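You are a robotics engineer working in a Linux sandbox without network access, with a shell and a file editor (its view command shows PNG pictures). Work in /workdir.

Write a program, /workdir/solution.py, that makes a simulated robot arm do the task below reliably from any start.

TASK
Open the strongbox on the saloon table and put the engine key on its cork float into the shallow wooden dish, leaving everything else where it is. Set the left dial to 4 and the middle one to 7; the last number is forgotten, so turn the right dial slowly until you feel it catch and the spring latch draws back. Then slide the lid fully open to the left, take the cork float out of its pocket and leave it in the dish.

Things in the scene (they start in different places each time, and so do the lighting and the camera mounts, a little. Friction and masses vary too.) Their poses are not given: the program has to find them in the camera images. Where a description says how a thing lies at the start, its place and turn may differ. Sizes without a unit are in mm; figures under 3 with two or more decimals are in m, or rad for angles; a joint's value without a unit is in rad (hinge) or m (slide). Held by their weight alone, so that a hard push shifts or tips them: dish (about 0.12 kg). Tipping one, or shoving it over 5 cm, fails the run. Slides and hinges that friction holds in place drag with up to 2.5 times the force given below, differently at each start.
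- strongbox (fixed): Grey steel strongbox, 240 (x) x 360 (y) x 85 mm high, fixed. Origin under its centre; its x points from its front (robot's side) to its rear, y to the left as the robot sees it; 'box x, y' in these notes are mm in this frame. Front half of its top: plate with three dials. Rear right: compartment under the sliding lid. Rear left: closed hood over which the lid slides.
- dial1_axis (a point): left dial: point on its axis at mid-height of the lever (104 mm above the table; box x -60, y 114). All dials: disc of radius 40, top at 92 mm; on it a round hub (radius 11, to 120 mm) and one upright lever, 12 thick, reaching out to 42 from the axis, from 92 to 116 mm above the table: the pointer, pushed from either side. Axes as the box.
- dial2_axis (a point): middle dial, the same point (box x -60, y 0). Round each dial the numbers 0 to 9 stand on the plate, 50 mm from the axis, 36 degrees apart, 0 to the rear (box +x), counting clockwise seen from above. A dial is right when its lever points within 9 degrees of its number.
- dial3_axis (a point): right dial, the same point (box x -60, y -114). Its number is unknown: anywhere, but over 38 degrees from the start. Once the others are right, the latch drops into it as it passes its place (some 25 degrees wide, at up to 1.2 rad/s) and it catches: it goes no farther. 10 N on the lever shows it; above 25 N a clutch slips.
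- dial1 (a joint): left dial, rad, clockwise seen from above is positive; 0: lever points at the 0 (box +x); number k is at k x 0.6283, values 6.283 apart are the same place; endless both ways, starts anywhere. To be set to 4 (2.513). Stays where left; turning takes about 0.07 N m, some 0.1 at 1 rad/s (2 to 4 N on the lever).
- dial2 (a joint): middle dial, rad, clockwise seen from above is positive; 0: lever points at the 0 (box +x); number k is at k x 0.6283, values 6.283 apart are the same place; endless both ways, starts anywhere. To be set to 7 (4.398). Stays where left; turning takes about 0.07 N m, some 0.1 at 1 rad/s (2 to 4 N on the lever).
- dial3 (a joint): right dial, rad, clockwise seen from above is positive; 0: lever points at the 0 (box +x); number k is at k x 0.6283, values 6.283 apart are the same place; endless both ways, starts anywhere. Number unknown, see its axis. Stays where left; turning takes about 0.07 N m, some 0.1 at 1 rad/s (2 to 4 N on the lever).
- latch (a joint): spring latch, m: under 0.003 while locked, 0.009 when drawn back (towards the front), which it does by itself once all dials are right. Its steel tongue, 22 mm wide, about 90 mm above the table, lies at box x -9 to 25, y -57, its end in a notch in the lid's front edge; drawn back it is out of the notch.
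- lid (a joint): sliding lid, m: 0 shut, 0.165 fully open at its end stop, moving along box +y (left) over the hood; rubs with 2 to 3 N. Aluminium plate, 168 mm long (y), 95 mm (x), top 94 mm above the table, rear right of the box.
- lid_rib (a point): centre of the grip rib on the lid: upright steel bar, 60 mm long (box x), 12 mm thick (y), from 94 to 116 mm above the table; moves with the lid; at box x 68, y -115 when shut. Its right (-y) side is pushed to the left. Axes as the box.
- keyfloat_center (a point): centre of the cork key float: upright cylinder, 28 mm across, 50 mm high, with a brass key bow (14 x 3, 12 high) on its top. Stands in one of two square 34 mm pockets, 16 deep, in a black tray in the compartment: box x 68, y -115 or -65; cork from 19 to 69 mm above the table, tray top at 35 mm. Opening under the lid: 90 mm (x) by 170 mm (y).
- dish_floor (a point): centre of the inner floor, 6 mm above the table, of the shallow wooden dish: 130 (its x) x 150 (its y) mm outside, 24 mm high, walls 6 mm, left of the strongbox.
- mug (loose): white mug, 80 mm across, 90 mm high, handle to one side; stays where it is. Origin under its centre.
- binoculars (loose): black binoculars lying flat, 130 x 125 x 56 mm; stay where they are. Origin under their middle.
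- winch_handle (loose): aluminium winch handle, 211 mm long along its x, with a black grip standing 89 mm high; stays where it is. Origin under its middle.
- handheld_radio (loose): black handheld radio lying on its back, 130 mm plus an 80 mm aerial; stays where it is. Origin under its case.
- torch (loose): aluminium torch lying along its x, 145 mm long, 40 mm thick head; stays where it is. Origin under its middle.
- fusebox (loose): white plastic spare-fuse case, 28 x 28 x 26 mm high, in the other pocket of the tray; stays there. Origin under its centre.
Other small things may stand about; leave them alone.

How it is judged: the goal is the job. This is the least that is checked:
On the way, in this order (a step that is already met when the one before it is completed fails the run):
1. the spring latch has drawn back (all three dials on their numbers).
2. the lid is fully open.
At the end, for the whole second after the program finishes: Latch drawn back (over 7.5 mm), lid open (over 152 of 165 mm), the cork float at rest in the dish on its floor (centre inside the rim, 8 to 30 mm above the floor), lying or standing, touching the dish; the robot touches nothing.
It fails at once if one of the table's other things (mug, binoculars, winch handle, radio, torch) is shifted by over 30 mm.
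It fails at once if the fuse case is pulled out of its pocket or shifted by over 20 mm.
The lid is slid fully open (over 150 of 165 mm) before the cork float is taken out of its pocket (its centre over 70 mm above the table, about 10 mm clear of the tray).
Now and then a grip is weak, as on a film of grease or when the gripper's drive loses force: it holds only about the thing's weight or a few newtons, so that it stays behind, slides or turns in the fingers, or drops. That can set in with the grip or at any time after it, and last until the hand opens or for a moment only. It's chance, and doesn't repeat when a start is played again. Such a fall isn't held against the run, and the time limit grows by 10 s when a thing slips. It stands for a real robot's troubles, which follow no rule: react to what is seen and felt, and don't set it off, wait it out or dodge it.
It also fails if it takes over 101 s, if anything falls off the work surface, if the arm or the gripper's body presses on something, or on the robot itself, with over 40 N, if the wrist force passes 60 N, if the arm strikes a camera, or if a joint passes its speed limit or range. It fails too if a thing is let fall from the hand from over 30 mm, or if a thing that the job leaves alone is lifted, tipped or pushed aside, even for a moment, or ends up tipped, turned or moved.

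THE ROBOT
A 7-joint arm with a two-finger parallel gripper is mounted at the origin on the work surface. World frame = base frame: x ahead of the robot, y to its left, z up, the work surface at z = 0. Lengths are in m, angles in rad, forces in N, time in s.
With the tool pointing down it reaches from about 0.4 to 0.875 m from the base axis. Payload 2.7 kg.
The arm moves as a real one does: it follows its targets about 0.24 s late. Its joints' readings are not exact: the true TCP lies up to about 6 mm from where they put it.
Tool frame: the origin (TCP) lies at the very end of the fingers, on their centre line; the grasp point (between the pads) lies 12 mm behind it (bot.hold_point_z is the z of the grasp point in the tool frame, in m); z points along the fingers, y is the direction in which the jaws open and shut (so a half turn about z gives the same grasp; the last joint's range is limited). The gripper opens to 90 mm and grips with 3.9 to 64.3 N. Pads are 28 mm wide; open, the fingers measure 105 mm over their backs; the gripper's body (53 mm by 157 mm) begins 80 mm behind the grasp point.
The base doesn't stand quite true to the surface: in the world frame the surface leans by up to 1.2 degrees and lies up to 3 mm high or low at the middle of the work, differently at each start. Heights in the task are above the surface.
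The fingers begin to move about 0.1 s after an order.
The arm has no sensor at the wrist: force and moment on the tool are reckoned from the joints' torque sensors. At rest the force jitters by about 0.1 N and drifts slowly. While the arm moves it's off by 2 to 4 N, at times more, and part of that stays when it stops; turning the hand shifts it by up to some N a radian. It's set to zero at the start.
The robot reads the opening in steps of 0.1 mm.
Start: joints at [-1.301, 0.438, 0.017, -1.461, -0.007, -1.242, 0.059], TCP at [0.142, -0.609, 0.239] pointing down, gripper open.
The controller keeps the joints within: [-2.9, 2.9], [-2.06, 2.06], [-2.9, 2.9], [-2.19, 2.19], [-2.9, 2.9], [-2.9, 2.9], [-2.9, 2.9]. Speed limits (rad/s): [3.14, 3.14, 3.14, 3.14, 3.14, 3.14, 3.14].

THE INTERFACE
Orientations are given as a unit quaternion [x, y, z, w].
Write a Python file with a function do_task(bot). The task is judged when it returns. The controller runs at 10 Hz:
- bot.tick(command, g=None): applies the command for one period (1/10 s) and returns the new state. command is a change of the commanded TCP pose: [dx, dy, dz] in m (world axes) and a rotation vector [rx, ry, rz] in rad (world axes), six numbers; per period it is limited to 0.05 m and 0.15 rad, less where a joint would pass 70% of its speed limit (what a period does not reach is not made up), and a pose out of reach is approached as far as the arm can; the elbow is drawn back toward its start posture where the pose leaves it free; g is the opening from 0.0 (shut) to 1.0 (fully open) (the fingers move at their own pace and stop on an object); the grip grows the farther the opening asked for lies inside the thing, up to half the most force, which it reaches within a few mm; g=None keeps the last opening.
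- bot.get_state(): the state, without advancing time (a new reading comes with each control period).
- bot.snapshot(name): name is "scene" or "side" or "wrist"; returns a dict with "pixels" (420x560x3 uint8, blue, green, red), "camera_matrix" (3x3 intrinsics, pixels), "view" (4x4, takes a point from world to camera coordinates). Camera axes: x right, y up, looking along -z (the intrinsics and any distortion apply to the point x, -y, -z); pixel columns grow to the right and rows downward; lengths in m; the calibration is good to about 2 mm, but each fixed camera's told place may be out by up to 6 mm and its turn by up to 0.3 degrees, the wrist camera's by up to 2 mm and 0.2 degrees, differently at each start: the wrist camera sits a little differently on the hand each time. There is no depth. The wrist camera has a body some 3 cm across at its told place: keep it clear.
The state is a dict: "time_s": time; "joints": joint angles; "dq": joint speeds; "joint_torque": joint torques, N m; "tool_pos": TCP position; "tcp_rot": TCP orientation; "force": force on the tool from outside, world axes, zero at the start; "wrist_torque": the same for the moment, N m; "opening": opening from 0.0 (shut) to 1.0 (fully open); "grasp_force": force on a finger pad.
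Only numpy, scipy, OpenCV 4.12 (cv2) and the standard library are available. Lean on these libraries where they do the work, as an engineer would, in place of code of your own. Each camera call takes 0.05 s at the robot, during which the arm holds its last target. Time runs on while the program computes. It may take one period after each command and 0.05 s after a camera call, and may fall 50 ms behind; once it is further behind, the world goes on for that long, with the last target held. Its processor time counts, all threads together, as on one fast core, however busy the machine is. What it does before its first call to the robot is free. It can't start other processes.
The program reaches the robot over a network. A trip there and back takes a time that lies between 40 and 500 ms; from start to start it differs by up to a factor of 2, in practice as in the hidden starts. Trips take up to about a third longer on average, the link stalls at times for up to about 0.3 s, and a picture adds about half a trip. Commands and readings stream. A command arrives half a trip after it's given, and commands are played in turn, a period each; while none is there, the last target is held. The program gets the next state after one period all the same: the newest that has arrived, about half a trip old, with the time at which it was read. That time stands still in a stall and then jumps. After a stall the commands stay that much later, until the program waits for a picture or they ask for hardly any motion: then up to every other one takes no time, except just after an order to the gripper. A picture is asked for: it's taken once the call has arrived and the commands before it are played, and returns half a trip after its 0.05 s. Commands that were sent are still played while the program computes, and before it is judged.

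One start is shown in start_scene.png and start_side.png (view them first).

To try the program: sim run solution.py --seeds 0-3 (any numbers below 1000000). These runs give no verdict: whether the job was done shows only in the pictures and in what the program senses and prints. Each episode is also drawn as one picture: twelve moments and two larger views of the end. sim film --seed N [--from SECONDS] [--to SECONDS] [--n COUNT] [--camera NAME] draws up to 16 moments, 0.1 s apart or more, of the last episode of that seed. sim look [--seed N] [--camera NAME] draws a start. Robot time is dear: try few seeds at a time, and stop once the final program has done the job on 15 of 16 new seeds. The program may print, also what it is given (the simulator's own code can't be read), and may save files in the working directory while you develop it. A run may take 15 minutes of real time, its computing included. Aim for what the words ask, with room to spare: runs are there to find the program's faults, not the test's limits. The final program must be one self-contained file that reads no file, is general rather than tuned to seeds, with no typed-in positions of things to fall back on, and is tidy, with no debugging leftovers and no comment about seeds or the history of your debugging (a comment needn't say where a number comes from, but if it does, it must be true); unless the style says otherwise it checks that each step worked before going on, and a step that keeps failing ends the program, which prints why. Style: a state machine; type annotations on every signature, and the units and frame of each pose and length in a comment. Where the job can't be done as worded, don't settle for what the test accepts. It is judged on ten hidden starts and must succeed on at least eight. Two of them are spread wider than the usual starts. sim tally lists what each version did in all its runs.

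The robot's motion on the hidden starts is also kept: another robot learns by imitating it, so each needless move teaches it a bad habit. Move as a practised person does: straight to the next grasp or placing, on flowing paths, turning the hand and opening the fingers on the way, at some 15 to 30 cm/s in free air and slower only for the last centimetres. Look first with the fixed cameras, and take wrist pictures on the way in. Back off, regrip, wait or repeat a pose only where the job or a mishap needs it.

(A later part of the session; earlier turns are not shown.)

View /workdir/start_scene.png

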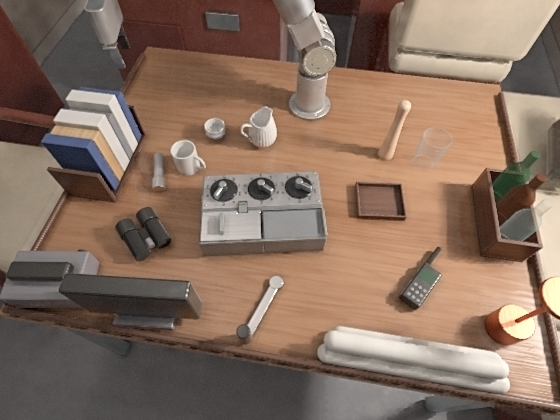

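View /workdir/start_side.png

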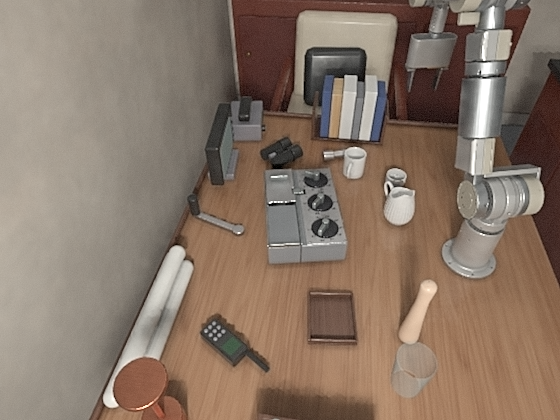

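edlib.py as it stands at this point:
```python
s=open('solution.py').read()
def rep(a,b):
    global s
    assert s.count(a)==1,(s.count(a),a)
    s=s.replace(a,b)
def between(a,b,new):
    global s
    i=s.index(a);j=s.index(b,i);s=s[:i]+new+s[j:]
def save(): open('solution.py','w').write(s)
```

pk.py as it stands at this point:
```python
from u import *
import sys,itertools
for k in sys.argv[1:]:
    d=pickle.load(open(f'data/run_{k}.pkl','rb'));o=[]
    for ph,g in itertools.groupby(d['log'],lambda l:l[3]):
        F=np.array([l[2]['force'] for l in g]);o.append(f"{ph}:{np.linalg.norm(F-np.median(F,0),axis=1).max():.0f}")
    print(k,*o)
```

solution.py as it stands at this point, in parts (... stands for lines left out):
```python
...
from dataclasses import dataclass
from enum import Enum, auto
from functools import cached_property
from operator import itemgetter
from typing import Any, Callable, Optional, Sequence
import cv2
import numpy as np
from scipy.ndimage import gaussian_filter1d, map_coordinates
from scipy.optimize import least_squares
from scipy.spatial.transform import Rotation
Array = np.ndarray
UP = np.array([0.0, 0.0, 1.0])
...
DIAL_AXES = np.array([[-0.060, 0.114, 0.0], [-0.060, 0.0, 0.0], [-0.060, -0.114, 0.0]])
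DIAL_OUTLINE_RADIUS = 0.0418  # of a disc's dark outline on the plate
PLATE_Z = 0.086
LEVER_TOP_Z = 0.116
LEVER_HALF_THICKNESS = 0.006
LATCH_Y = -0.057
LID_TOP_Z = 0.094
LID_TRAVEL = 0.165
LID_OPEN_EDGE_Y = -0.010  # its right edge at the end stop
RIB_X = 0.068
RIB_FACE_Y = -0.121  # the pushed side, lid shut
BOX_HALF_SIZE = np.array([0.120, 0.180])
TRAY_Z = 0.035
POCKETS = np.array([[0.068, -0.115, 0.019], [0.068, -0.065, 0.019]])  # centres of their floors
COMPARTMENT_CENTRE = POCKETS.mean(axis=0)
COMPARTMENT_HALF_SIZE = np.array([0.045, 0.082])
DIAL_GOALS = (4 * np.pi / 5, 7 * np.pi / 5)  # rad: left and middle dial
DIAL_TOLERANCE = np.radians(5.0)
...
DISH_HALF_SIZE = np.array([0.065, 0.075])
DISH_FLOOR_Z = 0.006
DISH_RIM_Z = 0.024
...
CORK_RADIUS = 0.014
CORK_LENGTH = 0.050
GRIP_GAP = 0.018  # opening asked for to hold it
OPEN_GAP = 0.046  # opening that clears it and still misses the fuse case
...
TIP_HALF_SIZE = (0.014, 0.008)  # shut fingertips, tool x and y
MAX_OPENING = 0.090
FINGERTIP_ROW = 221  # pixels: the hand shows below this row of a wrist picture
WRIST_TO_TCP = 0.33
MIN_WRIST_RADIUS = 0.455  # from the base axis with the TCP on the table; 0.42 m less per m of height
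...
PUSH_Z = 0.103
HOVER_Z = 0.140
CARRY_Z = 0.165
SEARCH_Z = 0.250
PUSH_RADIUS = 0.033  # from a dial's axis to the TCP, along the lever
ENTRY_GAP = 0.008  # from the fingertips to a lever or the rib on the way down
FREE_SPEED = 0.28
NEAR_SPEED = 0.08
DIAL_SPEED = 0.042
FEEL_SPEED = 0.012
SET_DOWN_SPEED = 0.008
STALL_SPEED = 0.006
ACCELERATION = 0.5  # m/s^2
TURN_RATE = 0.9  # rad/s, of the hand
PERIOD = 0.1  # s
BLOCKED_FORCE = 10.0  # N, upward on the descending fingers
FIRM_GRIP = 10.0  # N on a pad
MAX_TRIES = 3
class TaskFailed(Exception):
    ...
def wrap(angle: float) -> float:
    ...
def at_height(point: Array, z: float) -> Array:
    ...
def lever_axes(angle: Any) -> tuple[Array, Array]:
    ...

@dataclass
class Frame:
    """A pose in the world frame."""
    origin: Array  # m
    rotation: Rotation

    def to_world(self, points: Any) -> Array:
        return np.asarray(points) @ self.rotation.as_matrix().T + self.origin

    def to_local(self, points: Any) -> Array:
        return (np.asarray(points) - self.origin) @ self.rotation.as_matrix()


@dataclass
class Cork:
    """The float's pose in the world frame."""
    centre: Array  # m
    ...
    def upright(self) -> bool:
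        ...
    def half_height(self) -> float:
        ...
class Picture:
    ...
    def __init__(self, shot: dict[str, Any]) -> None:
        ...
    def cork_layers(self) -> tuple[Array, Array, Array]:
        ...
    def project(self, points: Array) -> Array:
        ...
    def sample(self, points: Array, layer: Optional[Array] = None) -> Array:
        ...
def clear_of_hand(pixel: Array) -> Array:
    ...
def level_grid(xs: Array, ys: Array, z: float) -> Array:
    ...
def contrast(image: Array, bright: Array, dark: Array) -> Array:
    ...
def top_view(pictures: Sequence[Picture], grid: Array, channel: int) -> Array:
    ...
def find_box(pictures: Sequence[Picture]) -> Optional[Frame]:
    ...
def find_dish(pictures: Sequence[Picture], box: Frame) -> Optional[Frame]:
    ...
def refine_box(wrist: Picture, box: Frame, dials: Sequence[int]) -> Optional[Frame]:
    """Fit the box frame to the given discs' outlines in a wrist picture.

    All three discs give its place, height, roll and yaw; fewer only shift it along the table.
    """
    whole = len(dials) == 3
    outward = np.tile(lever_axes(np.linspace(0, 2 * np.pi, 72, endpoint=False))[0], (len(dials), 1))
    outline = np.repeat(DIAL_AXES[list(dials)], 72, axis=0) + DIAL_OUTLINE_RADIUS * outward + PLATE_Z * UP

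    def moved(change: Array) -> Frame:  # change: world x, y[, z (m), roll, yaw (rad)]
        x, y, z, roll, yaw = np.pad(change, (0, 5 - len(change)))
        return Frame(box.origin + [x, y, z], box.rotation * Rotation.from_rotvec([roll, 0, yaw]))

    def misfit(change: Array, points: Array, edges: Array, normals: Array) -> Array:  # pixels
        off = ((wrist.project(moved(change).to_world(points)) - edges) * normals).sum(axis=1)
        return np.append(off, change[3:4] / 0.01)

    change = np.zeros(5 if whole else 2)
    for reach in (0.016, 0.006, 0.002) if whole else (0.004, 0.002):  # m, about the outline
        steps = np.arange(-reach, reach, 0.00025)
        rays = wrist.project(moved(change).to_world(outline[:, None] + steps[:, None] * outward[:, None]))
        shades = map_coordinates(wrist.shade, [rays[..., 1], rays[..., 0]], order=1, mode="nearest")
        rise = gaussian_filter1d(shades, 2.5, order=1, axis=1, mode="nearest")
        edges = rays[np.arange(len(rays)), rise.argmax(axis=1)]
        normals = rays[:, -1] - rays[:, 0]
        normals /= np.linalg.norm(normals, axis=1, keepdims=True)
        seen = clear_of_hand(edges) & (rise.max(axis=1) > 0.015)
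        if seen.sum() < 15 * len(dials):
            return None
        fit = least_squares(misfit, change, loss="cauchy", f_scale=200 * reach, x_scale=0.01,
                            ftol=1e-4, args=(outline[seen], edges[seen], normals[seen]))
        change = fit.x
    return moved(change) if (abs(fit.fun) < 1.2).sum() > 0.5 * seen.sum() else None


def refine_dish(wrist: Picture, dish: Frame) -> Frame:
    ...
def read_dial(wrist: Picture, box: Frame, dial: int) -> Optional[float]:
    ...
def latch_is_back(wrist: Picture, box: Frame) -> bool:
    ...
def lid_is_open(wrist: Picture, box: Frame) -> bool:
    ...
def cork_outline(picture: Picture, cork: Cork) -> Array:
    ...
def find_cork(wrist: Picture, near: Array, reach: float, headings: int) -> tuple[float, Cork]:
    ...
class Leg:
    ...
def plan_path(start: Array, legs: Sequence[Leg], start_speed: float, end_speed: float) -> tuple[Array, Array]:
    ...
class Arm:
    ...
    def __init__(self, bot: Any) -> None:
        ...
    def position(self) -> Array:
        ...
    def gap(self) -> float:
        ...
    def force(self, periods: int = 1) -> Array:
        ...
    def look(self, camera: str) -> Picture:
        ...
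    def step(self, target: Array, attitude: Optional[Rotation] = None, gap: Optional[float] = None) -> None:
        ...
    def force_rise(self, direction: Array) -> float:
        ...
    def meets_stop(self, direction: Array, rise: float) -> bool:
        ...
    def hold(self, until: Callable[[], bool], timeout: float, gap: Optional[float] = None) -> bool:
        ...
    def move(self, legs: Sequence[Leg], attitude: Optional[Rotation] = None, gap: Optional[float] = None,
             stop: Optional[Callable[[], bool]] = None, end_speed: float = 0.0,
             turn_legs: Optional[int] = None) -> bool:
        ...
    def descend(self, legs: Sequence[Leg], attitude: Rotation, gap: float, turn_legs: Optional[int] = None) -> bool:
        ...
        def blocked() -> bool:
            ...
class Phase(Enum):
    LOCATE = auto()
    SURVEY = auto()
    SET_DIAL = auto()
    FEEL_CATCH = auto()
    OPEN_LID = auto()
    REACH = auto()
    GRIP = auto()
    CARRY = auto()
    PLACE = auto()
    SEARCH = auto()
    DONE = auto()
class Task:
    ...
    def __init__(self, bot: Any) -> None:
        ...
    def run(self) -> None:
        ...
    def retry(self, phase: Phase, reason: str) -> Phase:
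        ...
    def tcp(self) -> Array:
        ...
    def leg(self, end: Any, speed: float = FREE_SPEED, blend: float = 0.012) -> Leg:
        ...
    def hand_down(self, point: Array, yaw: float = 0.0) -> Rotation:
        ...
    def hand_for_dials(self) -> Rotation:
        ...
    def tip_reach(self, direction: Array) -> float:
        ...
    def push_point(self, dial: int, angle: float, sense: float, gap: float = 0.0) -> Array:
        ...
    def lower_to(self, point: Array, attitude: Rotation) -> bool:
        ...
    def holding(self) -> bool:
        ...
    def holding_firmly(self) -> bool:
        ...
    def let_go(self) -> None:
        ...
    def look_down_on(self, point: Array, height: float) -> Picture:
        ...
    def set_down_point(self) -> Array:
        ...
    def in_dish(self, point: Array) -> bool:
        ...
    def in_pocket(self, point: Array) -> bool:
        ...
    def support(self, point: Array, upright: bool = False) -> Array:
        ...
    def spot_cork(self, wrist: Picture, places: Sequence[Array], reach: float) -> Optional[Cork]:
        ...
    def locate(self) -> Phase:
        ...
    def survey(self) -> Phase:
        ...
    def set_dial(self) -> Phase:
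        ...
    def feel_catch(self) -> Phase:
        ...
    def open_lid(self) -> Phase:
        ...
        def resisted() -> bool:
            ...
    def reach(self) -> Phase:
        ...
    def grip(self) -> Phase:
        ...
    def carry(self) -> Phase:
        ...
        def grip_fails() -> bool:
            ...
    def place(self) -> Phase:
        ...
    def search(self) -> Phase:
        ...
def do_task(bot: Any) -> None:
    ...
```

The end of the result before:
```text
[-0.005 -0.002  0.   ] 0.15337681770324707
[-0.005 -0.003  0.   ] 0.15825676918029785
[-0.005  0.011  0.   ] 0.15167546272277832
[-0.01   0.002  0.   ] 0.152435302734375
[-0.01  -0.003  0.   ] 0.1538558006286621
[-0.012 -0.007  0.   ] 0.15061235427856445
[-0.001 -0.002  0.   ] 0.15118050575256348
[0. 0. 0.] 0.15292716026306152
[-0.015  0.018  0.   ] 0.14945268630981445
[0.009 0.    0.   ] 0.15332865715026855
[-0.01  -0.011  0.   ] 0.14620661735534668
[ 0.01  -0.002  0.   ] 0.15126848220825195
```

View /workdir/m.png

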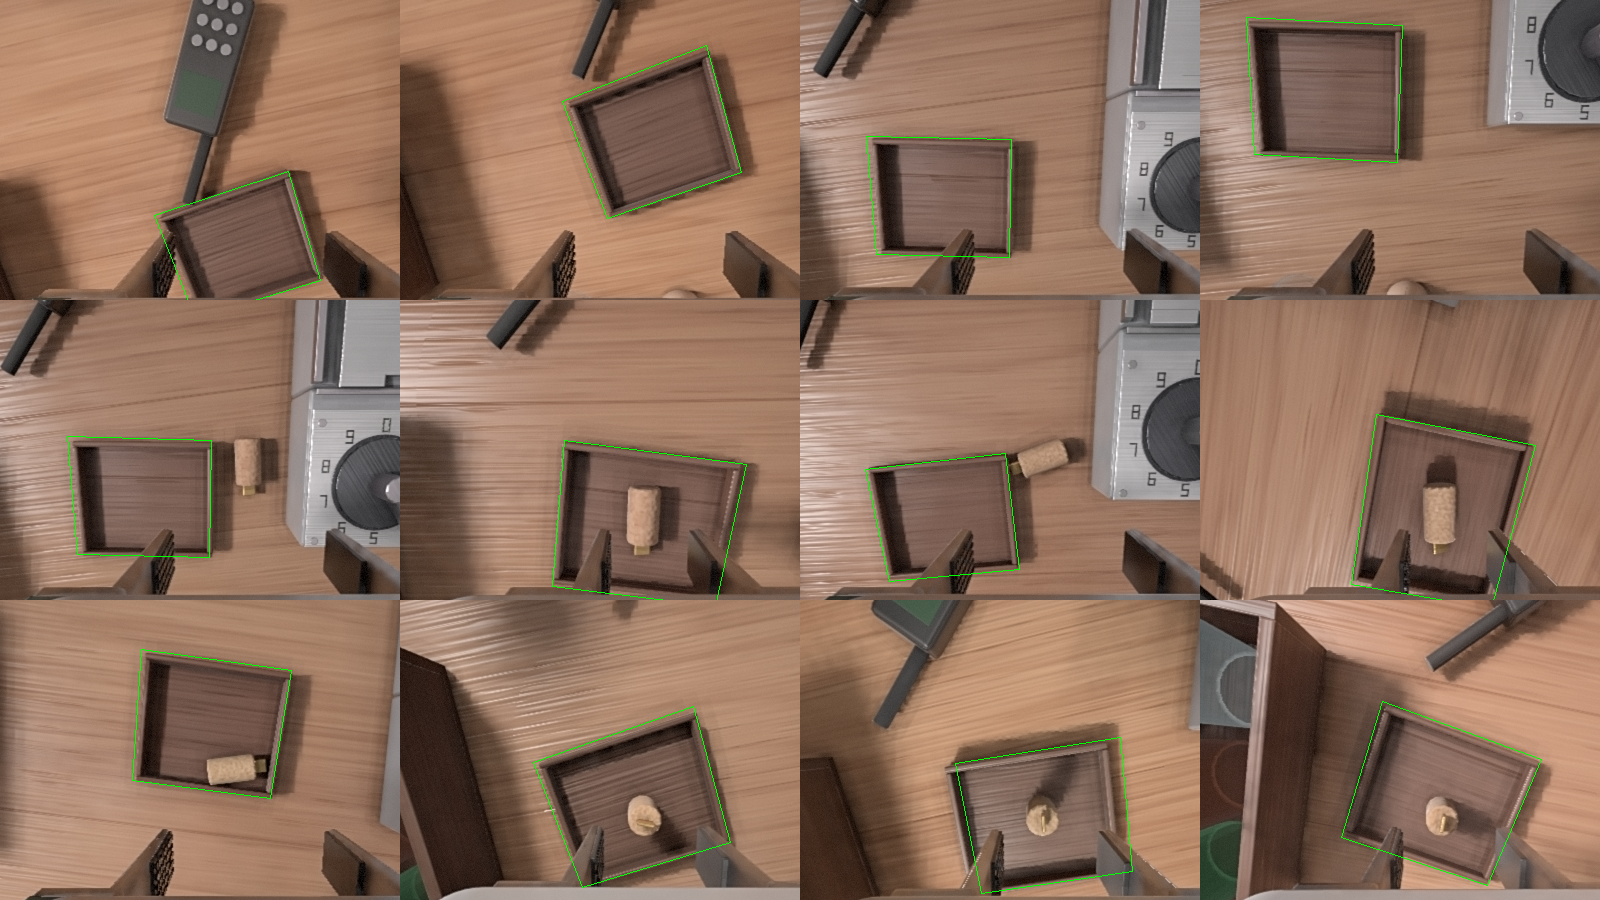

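```bash
cd /workdir; (cat solution.py wrap.py; echo "DROPS=[(-0.2,.16),(0.16,.15)]"; cat drop.py) > devdrop.py; sim run devdrop.py --seeds 8-9 | grep -v SET_DIAL; sed -n '1,85p;/^class Arm/,$p' solution.py; awk 'length>120' solution.py
```

```text
seed 8: ran (68.47 s, 3.05 s of it while the program computed)
  peaks (forces smoothed over 0.04 s; joint_speed as a share of its limit): {'wrist_N': 20.78, 'joint_speed': 0.28}
  printed:
    0.0 LOCATE  [ 0.5377 -0.1017  0.    ] [0.     0.     0.1047]
    3.4 SURVEY [ -48. -114.   20.] [ 0.5302 -0.0922 -0.001 ] [0.0005 0.     0.1333]
    29.9 FEEL_CATCH 
      cork 0.67 ([0.067, -0.115, 0.044], True)
    35.2 OPEN_LID 
    37.1 REACH 
    37.6 GRIP 
    Trying again: the float slips out of the fingers.
    39.0 CARRY 
      cork 0.8 ([0.068, -0.116, 0.049], False)
      cork 0.69 ([0.069, -0.12, 0.049], False)
    43.2 SEARCH 
    48.0 REACH 
    48.5 GRIP 
    Trying again: the float slips out of the fingers.
    51.0 CARRY 
      cork 0.5 ([-0.004, 0.252, 0.014], False)
      cork 0.5 ([-0.004, 0.252, 0.014], False)
    55.4 SEARCH 
    60.6 REACH 
    61.1 GRIP 
    63.5 CARRY 
      cork 0.7 ([0.0, -0.005, 0.02], False)
    66.7 PLACE 
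    Done: the strongbox is open and the float is in the dish.
    id 14639
seed 9: ran (67.45 s, 2.93 s of it while the program computed)
  peaks (forces smoothed over 0.04 s; joint_speed as a share of its limit): {'wrist_N': 32.25, 'joint_speed': 0.29}
  printed:
    0.0 LOCATE  [ 0.4827 -0.0515  0.    ] [ 0.      0.     -0.2094]
    3.7 SURVEY [ -81. -151.   55.] [ 0.4792 -0.063   0.0012] [-0.0095  0.001  -0.2198]
    29.1 FEEL_CATCH 
      cork 0.84 ([0.068, -0.065, 0.044], True)
    34.6 OPEN_LID 
    36.3 REACH 
    36.8 GRIP 
    Trying again: the float slips out of the fingers.
    38.2 CARRY 
      cork 0.85 ([0.057, -0.045, 0.06], True)
      cork 0.87 ([0.058, -0.045, 0.06], True)
    42.6 SEARCH 
    47.4 REACH 
    47.9 GRIP 
    Trying again: the float slips out of the fingers.
    50.2 CARRY 
      cork 0.52 ([-0.073, 0.233, 0.014], False)
      cork 0.53 ([-0.073, 0.233, 0.014], False)
    54.0 SEARCH 
    58.8 REACH 
    59.3 GRIP 
    61.7 CARRY 
      cork 0.73 ([-0.005, -0.004, 0.02], False)
    65.6 PLACE 
    Done: the strongbox is open and the float is in the dish.
    id 92629
seed 8 drawn, picture: /workdir/pics/film_20_8.png
seed 9 drawn, picture: /workdir/pics/film_20_9.png
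2 run
"""Open the strongbox and put the cork key float into the dish.

Units are m, rad, N and s; image positions are pixels (column, row).
Frames:
  world  the robot's base: x ahead, y left, z up.
  box    origin on the table under the strongbox's centre: x to its rear, y left, z up.
  tool   origin at the fingertips (TCP): z along the fingers, y along the jaws' travel.
Dial angles count clockwise, seen from above, from box +x.

The shut fingertips push the dials' levers and the lid's rib; only the float is gripped.
"""
from dataclasses import dataclass
from enum import Enum, auto
from functools import cached_property
from operator import itemgetter
from typing import Any, Callable, Optional, Sequence

import cv2
import numpy as np
from scipy.ndimage import gaussian_filter1d, map_coordinates
from scipy.optimize import least_squares
from scipy.spatial.transform import Rotation

Array = np.ndarray
UP = np.array([0.0, 0.0, 1.0])

# Strongbox: m, box frame.
DIAL_AXES = np.array([[-0.060, 0.114, 0.0], [-0.060, 0.0, 0.0], [-0.060, -0.114, 0.0]])
DIAL_OUTLINE_RADIUS = 0.0418  # of a disc's dark outline on the plate
PLATE_Z = 0.086
LEVER_TOP_Z = 0.116
LEVER_HALF_THICKNESS = 0.006
LATCH_Y = -0.057
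LID_TOP_Z = 0.094
LID_TRAVEL = 0.165
LID_OPEN_EDGE_Y = -0.010  # its right edge at the end stop
RIB_X = 0.068
RIB_FACE_Y = -0.121  # the pushed side, lid shut
BOX_HALF_SIZE = np.array([0.120, 0.180])
TRAY_Z = 0.035
POCKETS = np.array([[0.068, -0.115, 0.019], [0.068, -0.065, 0.019]])  # centres of their floors
COMPARTMENT_CENTRE = POCKETS.mean(axis=0)
COMPARTMENT_HALF_SIZE = np.array([0.045, 0.082])
DIAL_GOALS = (4 * np.pi / 5, 7 * np.pi / 5)  # rad: left and middle dial
DIAL_TOLERANCE = np.radians(5.0)

# Dish: m, in its own frame.
DISH_HALF_SIZE = np.array([0.065, 0.075])
DISH_FLOOR_Z = 0.006
DISH_RIM_Z = 0.024

# Cork float: m.
CORK_RADIUS = 0.014
CORK_LENGTH = 0.050
GRIP_GAP = 0.018  # opening asked for to hold it
OPEN_GAP = 0.046  # opening that clears it and still misses the fuse case

# Robot: m.
TIP_HALF_SIZE = (0.014, 0.008)  # shut fingertips, tool x and y
MAX_OPENING = 0.090
FINGERTIP_ROW = 221  # pixels: the hand shows below this row of a wrist picture
WRIST_TO_TCP = 0.33
MIN_WRIST_RADIUS = 0.455  # from the base axis with the TCP on the table; 0.42 m less per m of height

# Motion: heights of the TCP in m above the table, other lengths in m, speeds in m/s.
PUSH_Z = 0.103
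HOVER_Z = 0.140
CARRY_Z = 0.165
SEARCH_Z = 0.250
PUSH_RADIUS = 0.033  # from a dial's axis to the TCP, along the lever
ENTRY_GAP = 0.008  # from the fingertips to a lever or the rib on the way down
FREE_SPEED = 0.28
NEAR_SPEED = 0.08
DIAL_SPEED = 0.042
FEEL_SPEED = 0.012
SET_DOWN_SPEED = 0.008
STALL_SPEED = 0.006
ACCELERATION = 0.5  # m/s^2
TURN_RATE = 0.9  # rad/s, of the hand
PERIOD = 0.1  # s

BLOCKED_FORCE = 10.0  # N, upward on the descending fingers
FIRM_GRIP = 10.0  # N on a pad
MAX_TRIES = 3

class Arm:
    """Streams smooth paths to the robot and keeps its commanded pose and latest state."""

    def __init__(self, bot: Any) -> None:
        self.bot = bot
        self.state = bot.get_state()
        self.target = np.array(self.state["tool_pos"])  # commanded TCP, m, world frame
        self.attitude = Rotation.from_quat(self.state["tcp_rot"])  # commanded, tool to world
        self.forces = [np.array(self.state["force"])]  # N, world axes, one a reading
        self.fresh = True  # whether the last period brought a new reading
        self.carried_speed = 0.0  # m/s, at which the last move ended
        self.velocity = np.zeros(3)  # measured, m/s, world axes

    @property
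    def position(self) -> Array:
        """The measured TCP (m, world frame)."""
        return np.array(self.state["tool_pos"])

    @property
    def gap(self) -> float:
        """The measured opening (m)."""
        return self.state["opening"] * MAX_OPENING

    def force(self, periods: int = 1) -> Array:
        """Mean force on the tool (N, world axes) over the last periods."""
        return np.mean(self.forces[-periods:], axis=0)

    def look(self, camera: str) -> Picture:
        return Picture(self.bot.snapshot(camera))

    def step(self, target: Array, attitude: Optional[Rotation] = None, gap: Optional[float] = None) -> None:
        """Command a TCP position (m, world frame), attitude and opening (m) for one period."""
        attitude = self.attitude if attitude is None else attitude
        command = np.append(target - self.target, (attitude * self.attitude.inv()).as_rotvec())
        time, position = self.state["time_s"], self.position
        self.state = self.bot.tick(command, None if gap is None else gap / MAX_OPENING)
        self.target, self.attitude = np.array(target), attitude
        self.fresh = self.state["time_s"] > time
        if self.fresh:
            self.velocity = (self.position - position) / (self.state["time_s"] - time)
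            self.forces.append(np.array(self.state["force"]))

    def force_rise(self, direction: Array) -> float:
        """By how much (N) the force against a world direction has grown within the last second."""
        return float((np.median(self.forces[-12:-2], axis=0) - self.force()) @ direction)

    def meets_stop(self, direction: Array, rise: float) -> bool:
        """Whether a slow push in a world direction has stalled against a force grown by `rise` (N)."""
        return bool(self.force_rise(direction) > rise and self.velocity @ direction < STALL_SPEED)

    def hold(self, until: Callable[[], bool], timeout: float, gap: Optional[float] = None) -> bool:
        """Keep the pose, with an opening (m), until a condition is met; False after timeout (s)."""
        for _ in range(round(timeout / PERIOD)):
            self.step(self.target, gap=gap)
            if until():
                return True
        return False

    def move(self, legs: Sequence[Leg], attitude: Optional[Rotation] = None, gap: Optional[float] = None,
             stop: Optional[Callable[[], bool]] = None, end_speed: float = 0.0,
             turn_legs: Optional[int] = None) -> bool:
        """Follow the legs, setting the opening (m) on the way; False if `stop` ended the move.

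        The hand turns during the first `turn_legs` legs (by default all). With an
        `end_speed` (m/s) the move flows into the next one.
        """
        points, done = plan_path(self.target, legs, self.carried_speed, end_speed)
        corners = [self.target] + [leg.end for leg in legs[:turn_legs]]
        turn_length = min(done[-1], np.linalg.norm(np.diff(corners, axis=0), axis=1).sum())  # m
        first = self.attitude
        turn = np.zeros(3) if attitude is None else (attitude * first.inv()).as_rotvec()
        share = np.minimum((done + 1e-9) / (turn_length + 1e-9), 1.0)

        # Stretch the periods in which the hand would turn too fast.
        track = np.vstack([np.append(self.target, 0.0), np.column_stack([points, share])])
        times = np.append(0.0, np.cumsum(np.maximum(PERIOD, np.diff(track[:, 3]) * np.linalg.norm(turn) / TURN_RATE)))
        self.carried_speed = 0.0
        for time in np.linspace(0, times[-1], round(times[-1] / PERIOD) + 1)[1:]:
            *point, turned = (np.interp(time, times, column) for column in track.T)
            self.step(np.array(point), Rotation.from_rotvec(turned * turn) * first, gap)
            if stop is not None and stop():
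                return False
        self.carried_speed = end_speed
        return True

    def descend(self, legs: Sequence[Leg], attitude: Rotation, gap: float, turn_legs: Optional[int] = None) -> bool:
        """A move that ends downward, with an opening (m); eases off and is False if the fingers strike something."""
        def blocked() -> bool:
            over_goal = np.linalg.norm((self.target - legs[-1].end)[:2]) < 0.001
            return bool(over_goal and self.force_rise(-UP) > BLOCKED_FORCE)

        if self.move(legs, attitude, gap, blocked, turn_legs=turn_legs):
            return True
        self.step(self.position + 0.003 * UP)
        return False


# --------------------------------------------------------------------------- task

class Phase(Enum):
    LOCATE = auto()
    SURVEY = auto()
    SET_DIAL = auto()
    FEEL_CATCH = auto()
    OPEN_LID = auto()
    REACH = auto()
    GRIP = auto()
    CARRY = auto()
    PLACE = auto()
    SEARCH = auto()
    DONE = auto()


class Task:
    """The state machine: each phase does one step, checks it and names the next phase."""

    box: Frame
    dish: Frame
    cork: Cork
    grip_height: float  # m, of the TCP above the held float's underside
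    angles: list[float]  # rad, of the three dials as last seen

    def __init__(self, bot: Any) -> None:
        self.arm = Arm(bot)
        self.trims = [0.0, 0.0]  # rad, added to the aim for a known dial after a miss
        self.failures: dict[str, int] = {}
        self.phases: dict[Phase, Callable[[], Phase]] = {
            Phase.LOCATE: self.locate,
            Phase.SURVEY: self.survey,
            Phase.SET_DIAL: self.set_dial,
            Phase.FEEL_CATCH: self.feel_catch,
            Phase.OPEN_LID: self.open_lid,
            Phase.REACH: self.reach,
            Phase.GRIP: self.grip,
            Phase.CARRY: self.carry,
            Phase.PLACE: self.place,
            Phase.SEARCH: self.search,
        }

    def run(self) -> None:
        phase = Phase.LOCATE
        while phase is not Phase.DONE:
            phase = self.phases[phase]()

    def retry(self, phase: Phase, reason: str) -> Phase:
        """Go to a phase after a failed check, unless that check keeps failing."""
        self.failures[reason] = self.failures.get(reason, 0) + 1
        if self.failures[reason] > MAX_TRIES:
            raise TaskFailed(reason)
        print(f"Trying again: {reason}.")
        return phase

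    @property
    def tcp(self) -> Array:
        """The commanded TCP (m, box frame)."""
        return self.box.to_local(self.arm.target)

    def leg(self, end: Any, speed: float = FREE_SPEED, blend: float = 0.012) -> Leg:
        """A leg to a point given in m, box frame."""
        return Leg(self.box.to_world(end), speed, blend)

    def hand_down(self, point: Array, yaw: float = 0.0) -> Rotation:
        """Fingers down at a yaw (rad, box frame), leaning inward if a point (m, world frame) is near the base."""
        too_near = MIN_WRIST_RADIUS - 0.42 * point[2] - np.hypot(*point[:2])  # m
        lean = np.arcsin(np.clip(too_near / WRIST_TO_TCP, 0.0, 0.35))
        return self.box.rotation * Rotation.from_euler("xzy", [np.pi, yaw, lean])

    def hand_for_dials(self) -> Rotation:
        """One attitude that reaches all round all three dials."""
        fronts = self.box.to_world(DIAL_AXES + [-0.044, 0.0, PUSH_Z])  # m, world frame
        return self.hand_down(min(fronts, key=np.linalg.norm))

    def tip_reach(self, direction: Array) -> float:
        """How far (m) the pushing fingertips reach from the TCP along a direction (box frame)."""
        x, y, z = self.arm.attitude.inv().apply(self.box.rotation.apply(direction))
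        return abs(x) * TIP_HALF_SIZE[0] + abs(y) * TIP_HALF_SIZE[1] + max(0.0, -z) * (LEVER_TOP_Z - PUSH_Z)

    def push_point(self, dial: int, angle: float, sense: float, gap: float = 0.0) -> Array:
        """TCP (m, box frame) `gap` (m) behind a lever at `angle` (rad); sense +1 pushes clockwise."""
        along, across = lever_axes(angle)
        behind = LEVER_HALF_THICKNESS + self.tip_reach(sense * across) + gap
        # The radius swings so that the fingertips' leading corner stays on the lever's outer half.
        radius = PUSH_RADIUS - 0.003 * sense * np.sin(2 * angle)
        return DIAL_AXES[dial] + radius * along - behind * sense * across + PUSH_Z * UP

    def lower_to(self, point: Array, attitude: Rotation) -> bool:
        """Take the fingertips over the levers and down to a point (m, box frame); False if blocked."""
        legs = [self.leg(at_height(point, HOVER_Z)), self.leg(point, NEAR_SPEED)]
        if self.tcp[2] < LEVER_TOP_Z:
            legs.insert(0, self.leg(at_height(self.tcp, HOVER_Z)))
        return self.arm.descend(legs, attitude, 0.0)

    def holding(self) -> bool:
        """Whether the fingers stand as far apart as the float is thick."""
        return abs(self.arm.gap - 2 * CORK_RADIUS) < 0.006

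    def holding_firmly(self) -> bool:
        return self.holding() and self.arm.state["grasp_force"] > FIRM_GRIP

    def let_go(self) -> None:
        if not self.arm.hold(lambda: self.arm.gap > 2 * CORK_RADIUS + 0.004, 2.0, OPEN_GAP):
            raise TaskFailed("the fingers do not open")

    def look_down_on(self, point: Array, height: float) -> Picture:
        """A wrist picture from over a point (m, world frame), with the TCP at `height` (m) above the table."""
        viewpoint = self.box.to_world(at_height(self.box.to_local(point) - [0.04, 0.0, 0.0], height))
        self.arm.move([Leg(viewpoint)], self.hand_down(viewpoint), MAX_OPENING)
        return self.arm.look("wrist")

    def set_down_point(self) -> Array:
        """TCP (m, world frame) with the held float on the dish's floor."""
        return self.dish.to_world([0.0, -0.005, DISH_FLOOR_Z + self.grip_height])

    def in_dish(self, point: Array) -> bool:
        """Whether a point (m, world frame) is inside the dish's rim."""
        return bool((abs(self.dish.to_local(point)[:2]) < DISH_HALF_SIZE - 0.008).all())

    def in_pocket(self, point: Array) -> bool:
        """Whether a point (m, world frame) is over one of the tray's pockets."""
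        return bool(np.linalg.norm((POCKETS - self.box.to_local(point))[:, :2], axis=1).min() < 0.014)

    def support(self, point: Array, upright: bool = False) -> Array:
        """The point below a given one (both m, world frame) on which the float would rest."""
        local = self.box.to_local(point)
        if upright and self.in_pocket(point):
            z = POCKETS[0, 2]
        elif (abs(local - COMPARTMENT_CENTRE)[:2] < COMPARTMENT_HALF_SIZE).all():
            z = TRAY_Z
        elif (abs(local[:2]) < BOX_HALF_SIZE).all():
            z = LID_TOP_Z if local[0] > 0.015 else PLATE_Z + 0.004  # the discs stand proud of the plate
        else:
            z = DISH_FLOOR_Z if self.in_dish(point) else 0.0
        return self.box.to_world(at_height(local, z))

    def spot_cork(self, wrist: Picture, places: Sequence[Array], reach: float) -> Optional[Cork]:
        """The float, if it shows within `reach` (m) of one of the places (m, world frame)."""
        matches = [find_cork(wrist, self.support(place), reach, 15) for place in places]
        rough = [cork for _, cork in sorted(matches, key=itemgetter(0))[-4:]]
        score, cork = max((find_cork(wrist, self.support(c.centre, c.upright), 0.025, 36) for c in rough),
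                          key=itemgetter(0))
        return cork if score > 0.34 else None

    def locate(self) -> Phase:
        """Find the strongbox and the dish with the fixed cameras."""
        pictures = [self.arm.look("scene"), self.arm.look("side")]
        box = find_box(pictures)
        if box is None:
            return self.retry(Phase.LOCATE, "the strongbox is not seen")
        dish = find_dish(pictures, box)
        if dish is None:
            return self.retry(Phase.LOCATE, "the dish is not seen")
        self.box, self.dish = box, dish
        return Phase.SURVEY

    def survey(self) -> Phase:
        """Fly in over the dials; measure the box and read them with the wrist camera."""
        viewpoint = self.box.to_world([-0.085, 0.020, 0.190])  # m, world frame
        if self.tcp[2] < 0.2:
            via = at_height(self.arm.target, viewpoint[2])
        else:  # arch over the tall things beside the start
            via = at_height(self.arm.target + [0.25, 0.4, 0.0] * (viewpoint - self.arm.target), 0.28)
        self.arm.move([Leg(via, blend=0.15), Leg(viewpoint)], self.hand_for_dials(), gap=0.0)
        wrist = self.arm.look("wrist")
        box = refine_box(wrist, self.box, [0, 1, 2])
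        if box is None:
            return self.retry(Phase.LOCATE, "the dials are not where the fixed cameras put them")
        self.box = box
        self.dish.origin = box.to_world(at_height(box.to_local(self.dish.origin), 0.0))
        angles = [read_dial(wrist, box, dial) for dial in range(3)]
        if None in angles:
            return self.retry(Phase.SURVEY, "a dial cannot be read")
        self.angles = angles
        return Phase.SET_DIAL

    def set_dial(self) -> Phase:
        """Push the first wrong dial of the two known ones the short way to its number."""
        wrong = [dial for dial, goal in enumerate(DIAL_GOALS)
                 if abs(wrap(goal - self.angles[dial])) > DIAL_TOLERANCE]
        if not wrong:
            return Phase.FEEL_CATCH
        dial = wrong[0]
        start = self.angles[dial]
        turn = wrap(DIAL_GOALS[dial] - start)
        goal, sense = start + turn + self.trims[dial], np.sign(turn)
        if not self.lower_to(self.push_point(dial, start, sense, ENTRY_GAP), self.hand_for_dials()):
            return self.retry(Phase.SURVEY, "the fingers are blocked above a dial")
        sweep = np.linspace(start, goal, int(abs(goal - start) / 0.1) + 2)
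        self.arm.move([self.leg(self.push_point(dial, angle, sense, -0.001), DIAL_SPEED) for angle in sweep])

        # The arm yields to the dial's drag: press on until the fingertips have really arrived.
        end = self.box.to_world(self.push_point(dial, goal, sense))
        forward = self.box.rotation.apply(sense * lever_axes(goal)[1])
        for period in range(12):
            if (end - self.arm.position) @ forward < 0.001:
                break
            self.arm.step(self.arm.target + (0.0004 * forward if period >= 3 else 0.0))

        clear = self.push_point(dial, goal, sense, 0.005)
        viewpoint = DIAL_AXES[dial] + [-0.012, -0.065, HOVER_Z]
        self.arm.move([self.leg(clear + 0.004 * UP, NEAR_SPEED), self.leg(at_height(clear, HOVER_Z)),
                       self.leg(viewpoint)])
        wrist = self.arm.look("wrist")
        angle = read_dial(wrist, self.box, dial)
        if angle is None:
            return self.retry(Phase.SURVEY, "a dial cannot be read")
        self.angles[dial] = angle
        miss = wrap(angle - DIAL_GOALS[dial])
        if abs(miss) > DIAL_TOLERANCE:
            if abs(miss) < 3 * DIAL_TOLERANCE:  # a wider miss is a lost lever, not a bias
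                self.trims[dial] -= 0.8 * miss
            return self.retry(Phase.SET_DIAL, f"dial {dial + 1} is off its number")
        self.box = refine_box(wrist, self.box, [dial + 1]) or self.box
        return Phase.SET_DIAL

    def feel_catch(self) -> Phase:
        """Push the right dial slowly clockwise until it stops, then look at the latch."""
        start = self.angles[2]
        if not self.lower_to(self.push_point(2, start, 1.0, ENTRY_GAP), self.hand_for_dials()):
            return self.retry(Phase.SURVEY, "the fingers are blocked above a dial")
        self.arm.move([self.leg(self.push_point(2, start, 1.0), 0.03)], end_speed=FEEL_SPEED)
        free = self.arm.force(12)
        angle, stopped = start, False
        while not stopped and angle < start + 2 * np.pi + 0.3:
            if self.arm.fresh:  # no pushing on blindly while the link stalls
                arc = np.linalg.norm(self.push_point(2, angle + 0.03, 1.0) - self.push_point(2, angle, 1.0))  # m
                angle += FEEL_SPEED * PERIOD / max(arc / 0.03, PUSH_RADIUS)
            self.arm.step(self.box.to_world(self.push_point(2, angle, 1.0)))
            forward = self.box.rotation.apply(lever_axes(angle - 0.12)[1])  # the lever trails the command
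            under_way = angle > start + 0.4  # taking up the dial's drag feels like a stop
            stopped = (under_way and self.arm.meets_stop(forward, 6.0)) or (free - self.arm.force()) @ forward > 17.0
        self.arm.step(at_height(self.arm.position - 0.003 * forward, self.arm.target[2]))

        if latch_is_back(self.arm.look("wrist"), self.box):
            return Phase.OPEN_LID
        if not stopped:
            return self.retry(Phase.SURVEY, "the right dial does not catch in a whole turn")
        self.angles[2] = angle - 0.25
        return self.retry(Phase.FEEL_CATCH, "the right dial sticks with the latch still shut")

    def open_lid(self) -> Phase:
        """Push the rib to the end stop; on the way back, look at the lid and for the float."""
        shut = np.array([RIB_X, RIB_FACE_Y - TIP_HALF_SIZE[1], PUSH_Z + 0.001])  # TCP, m, box frame
        left = np.array([0.0, 1.0, 0.0])
        if not self.lower_to(shut - ENTRY_GAP * left, self.hand_down(self.box.to_world(shut))):
            return self.retry(Phase.OPEN_LID, "the fingers are blocked above the lid")
        free, forward = self.arm.force(10), self.box.rotation.apply(left)

        def resisted() -> bool:
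            return bool((free - self.arm.force()) @ forward > 16.0)

        if self.arm.move([self.leg(shut + 0.004 * left, 0.04), self.leg(shut + (LID_TRAVEL - 0.010) * left, 0.15),
                          self.leg(shut + (LID_TRAVEL + 0.003) * left, 0.025)], stop=resisted):
            self.arm.hold(lambda: resisted() or self.arm.velocity @ forward < 0.008, 0.3)
        self.arm.move([self.leg(self.tcp + [0.0, -0.012, 0.002], NEAR_SPEED), self.leg(self.tcp + [0.0, -0.03, 0.012])],
                      end_speed=0.13)
        self.arm.move([self.leg(at_height(COMPARTMENT_CENTRE + [-0.012, 0.018, 0.0], HOVER_Z))], gap=OPEN_GAP)
        wrist = self.arm.look("wrist")
        if not lid_is_open(wrist, self.box):
            return self.retry(Phase.OPEN_LID, "the lid is not fully open")
        cork = self.spot_cork(wrist, [self.box.to_world(COMPARTMENT_CENTRE)], 0.035)
        if cork is None:
            return self.retry(Phase.SEARCH, "the float is not seen")
        self.cork = cork
        return Phase.REACH

    def reach(self) -> Phase:
        """Lower the open fingers round the float."""
        cork = self.cork
        self.grip_height = 0.028 if cork.upright else 0.004
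        point = cork.centre + (self.grip_height - cork.half_height) * UP  # TCP, m, world frame
        x, y, _ = self.box.rotation.inv().apply(cork.axis)
        attitude = self.hand_down(point, 0.0 if cork.upright else wrap(2 * np.arctan2(y, x)) / 2)
        near, speed = point + 0.03 * UP, 0.06  # where the last stretch begins (m, world frame); m/s
        if not (cork.upright and self.in_pocket(point)):  # feel the way past whatever it fell against
            around = point + 0.04 * lever_axes(np.arange(8) * np.pi / 4)[0]
            near[2], speed = max(near[2], *(self.support(p)[2] + 0.012 for p in around)), FEEL_SPEED
        above = at_height(point, max(near[2] + 0.02, self.box.origin[2] + 0.125))
        if not self.arm.descend([Leg(above, blend=0.02), Leg(near, 0.18, 0.004), Leg(point, speed)],
                                attitude, OPEN_GAP, turn_legs=1):
            return self.retry(Phase.SEARCH, "the fingers are blocked on the way to the float")
        self.arm.step(point)
        return Phase.GRIP

    def grip(self) -> Phase:
        """Close the fingers and feel that the float is between them."""
        self.arm.hold(self.holding_firmly, 1.2, GRIP_GAP)
        if not self.holding():
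            return self.retry(Phase.SEARCH, "the fingers do not close on the float")
        return Phase.CARRY

    def carry(self) -> Phase:
        """Lift the float straight out and swing it over the lid and down into the dish."""
        start, goal = self.arm.target, self.set_down_point()  # TCP, m, world frame
        height = self.box.origin[2] + CARRY_Z  # m, world frame

        def grip_fails() -> bool:
            barely_lifted = np.linalg.norm(self.arm.target - start) < 0.02
            return not (self.holding_firmly() if barely_lifted else self.holding())

        if self.arm.move([Leg(start + 0.02 * UP, NEAR_SPEED), Leg(at_height(start, height), blend=0.04),
                          Leg(at_height(goal, height), blend=0.06), Leg(goal + 0.025 * UP, 0.2)],
                         stop=grip_fails, end_speed=0.03):
            return Phase.PLACE
        if not self.holding():
            return self.retry(Phase.SEARCH, "the float slips out of the fingers")
        self.arm.step(start)
        self.let_go()
        return self.retry(Phase.GRIP, "the grip is weak")

    def place(self) -> Phase:
        """Lower the float until the dish bears it, let go, rise and see that it is there."""
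        goal = self.set_down_point()
        lowest = goal - max(0.012, self.grip_height - 0.006) * UP  # it may have turned in the fingers
        self.arm.move([Leg(goal + 0.006 * UP, 0.03, blend=0.002), Leg(lowest, SET_DOWN_SPEED)],
                      stop=lambda: self.arm.meets_stop(-UP, 4.0) or not self.holding())
        self.arm.step(at_height(goal, self.arm.position[2]), gap=OPEN_GAP)
        self.let_go()
        self.arm.move([Leg(self.arm.target + 0.03 * UP, 0.12), Leg(self.arm.target + 0.11 * UP)])
        cork = self.spot_cork(self.arm.look("wrist"), [self.dish.origin], 0.055)
        if cork is None or not self.in_dish(cork.centre):
            return self.retry(Phase.SEARCH, "the float is not seen in the dish")
        return Phase.DONE

    def search(self) -> Phase:
        """Look for a lost float from above: first here, then round the dish and the box."""
        self.arm.move([Leg(at_height(self.arm.target, self.box.origin[2] + CARRY_Z))], gap=OPEN_GAP)
        box, dish = self.box.origin, self.dish.origin  # m, world frame
        grid = level_grid(box[0] + np.arange(-0.2, 0.21, 0.1), dish[1] + np.arange(-0.6, 0.01, 0.1), 0.0)
        places = np.array([self.support(place) for place in grid.reshape(-1, 3)])
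        between = (box + 2 * dish) / 3
        for centre in (self.arm.target, between - [0.06, 0.0, 0.0], box, between + [0.15, 0.0, 0.0]):
            wrist = self.look_down_on(centre, SEARCH_Z)
            cols, rows = wrist.project(places).T
            cork = self.spot_cork(wrist, places[(cols > 0) & (cols < 560) & (rows > 0) & (rows < 280)], 0.055)
            if cork is not None:
                close = self.look_down_on(cork.centre, CARRY_Z)
                if np.linalg.norm((cork.centre - dish)[:2]) < 0.11:
                    self.dish = refine_dish(close, self.dish)
                cork = self.spot_cork(close, [cork.centre], 0.03)
            if cork is not None:
                self.cork = cork
                return Phase.DONE if self.in_dish(cork.centre) else Phase.REACH
        raise TaskFailed("the float cannot be found")


def do_task(bot: Any) -> None:
    cv2.setNumThreads(1)
    try:
        Task(bot).run()
    except TaskFailed as failure:
        print(f"Giving up: {failure}.")
    else:
        print("Done: the strongbox is open and the float is in the dish.")
```

```bash
cd /workdir; python3 - <<'E'
from edlib import *
rep("[-0.085, 0.020, 0.190]","[-0.100, 0.020, 0.190]")
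rep("(0.016, 0.006, 0.002) if","(0.020, 0.012, 0.005, 0.002) if")
rep("self.arm.hold(self.holding_firmly, 1.2, GRIP_GAP)",'self.arm.hold(lambda: self.holding() and self.arm.state["grasp_force"] > 0.5, 1.2, GRIP_GAP)')
rep("if self.tcp[2] < 0.2:\n","if self.tcp[2] < 0.2:  # already down at the box\n")
rep("        end = self.box.to_world(self.push_point(dial, goal, sense))\n","        end = self.box.to_world(self.push_point(dial, goal, sense))  # TCP, m, world frame\n")
rep("goal, sense, 0.005)\n","goal, sense, 0.005)  # TCP, m, box frame\n")
rep("-0.065, HOVER_Z]\n","-0.065, HOVER_Z]  # TCP, m, box frame: towards the next dial\n")
rep("        goal = self.set_down_point()\n","        goal = self.set_down_point()  # TCP, m, world frame\n")
rep("self.box.origin[2] + 0.125))\n","self.box.origin[2] + 0.125))  # m, world frame\n")
rep('''    def to_world(self, points: Any) -> Array:
''','''    def to_world(self, points: Any) -> Array:
        """Points (m) from this frame to the world frame."""
''')
rep('''    def to_local(self, points: Any) -> Array:
''','''    def to_local(self, points: Any) -> Array:
        """Points (m) from the world frame to this frame."""
''')
rep("between = (box + 2 * dish) / 3\n","between = (box + 2 * dish) / 3  # m, world frame\n")
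save()
E
cat > t5.py <<'E'
from solution import *
import pickle,glob
rng=np.random.default_rng(0)
for f in sorted(glob.glob('data/run_*')):
    P=pickle.load(open(f,'rb'))['pics'];p=P[2];b=Frame(p['box'][0],Rotation.from_quat(p['box'][1]));w=Picture(p)
    b=refine_box(w,b,[0,1,2]);A=np.array([read_dial(w,b,i) for i in range(3)]);E=[];D=[]
    for i in range(12):
        a=i*np.pi/6;q=dict(p,pixels=np.clip(cv2.GaussianBlur(p['pixels'],(0,0),.6)*.5+rng.normal(0,3,p['pixels'].shape),0,255));w=Picture(q)
        c=refine_box(w,Frame(at_height(b.origin,0)+.022*np.array([np.cos(a),np.sin(a),0]),b.rotation*Rotation.from_euler('z',rng.uniform(-.04,.04))),[0,1,2])
        E.append(99 if c is None else np.linalg.norm(c.origin-b.origin)*1e3)
        if c: D.append(max(999 if (r:=read_dial(w,c,k)) is None else abs(np.degrees(wrap(r-A[k]))) for k in range(3)))
    L=[int(latch_is_back(Picture(p),Frame(p['box'][0],Rotation.from_quat(p['box'][1])))) for p in P[4:6]]
    print(f,np.sort(E)[-3:].round(1),round(max(D)),L)
E
python3 t5.py; python3 pk.py 14639 92629
```

```text
data/run_10050.pkl [0.1 0.1 0.1] 1 [0, 1]
data/run_14639.pkl [0.1 0.1 0.1] 0 [0, 1]
data/run_16825.pkl [0.1 0.1 0.1] 1 [0, 1]
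data/run_21253.pkl [0.1 0.1 0.1] 0 [0, 1]
data/run_60851.pkl [0.1 0.1 0.1] 0 [0, 1]
data/run_71357.pkl [0.1 0.1 0.1] 1 [0, 1]
data/run_72185.pkl [0.1 0.1 0.1] 1 [0, 1]
data/run_92629.pkl [0.1 0.1 0.1] 1 [0, 1]
data/run_96165.pkl [0.2 0.2 0.2] 1 [0, 1]
data/run_99782.pkl [0.2 0.2 0.2] 1 [0, 1]
14639 SURVEY:5 SET_DIAL:13 FEEL_CATCH:15 OPEN_LID:13 REACH:4 GRIP:2 CARRY:5 SEARCH:4 REACH:6 GRIP:2 CARRY:4 SEARCH:5 REACH:6 GRIP:2 CARRY:3 PLACE:22
92629 SURVEY:4 SET_DIAL:12 FEEL_CATCH:12 OPEN_LID:12 REACH:4 GRIP:2 CARRY:3 SEARCH:3 REACH:3 GRIP:2 CARRY:3 SEARCH:4 REACH:3 GRIP:3 CARRY:3 PLACE:29
```

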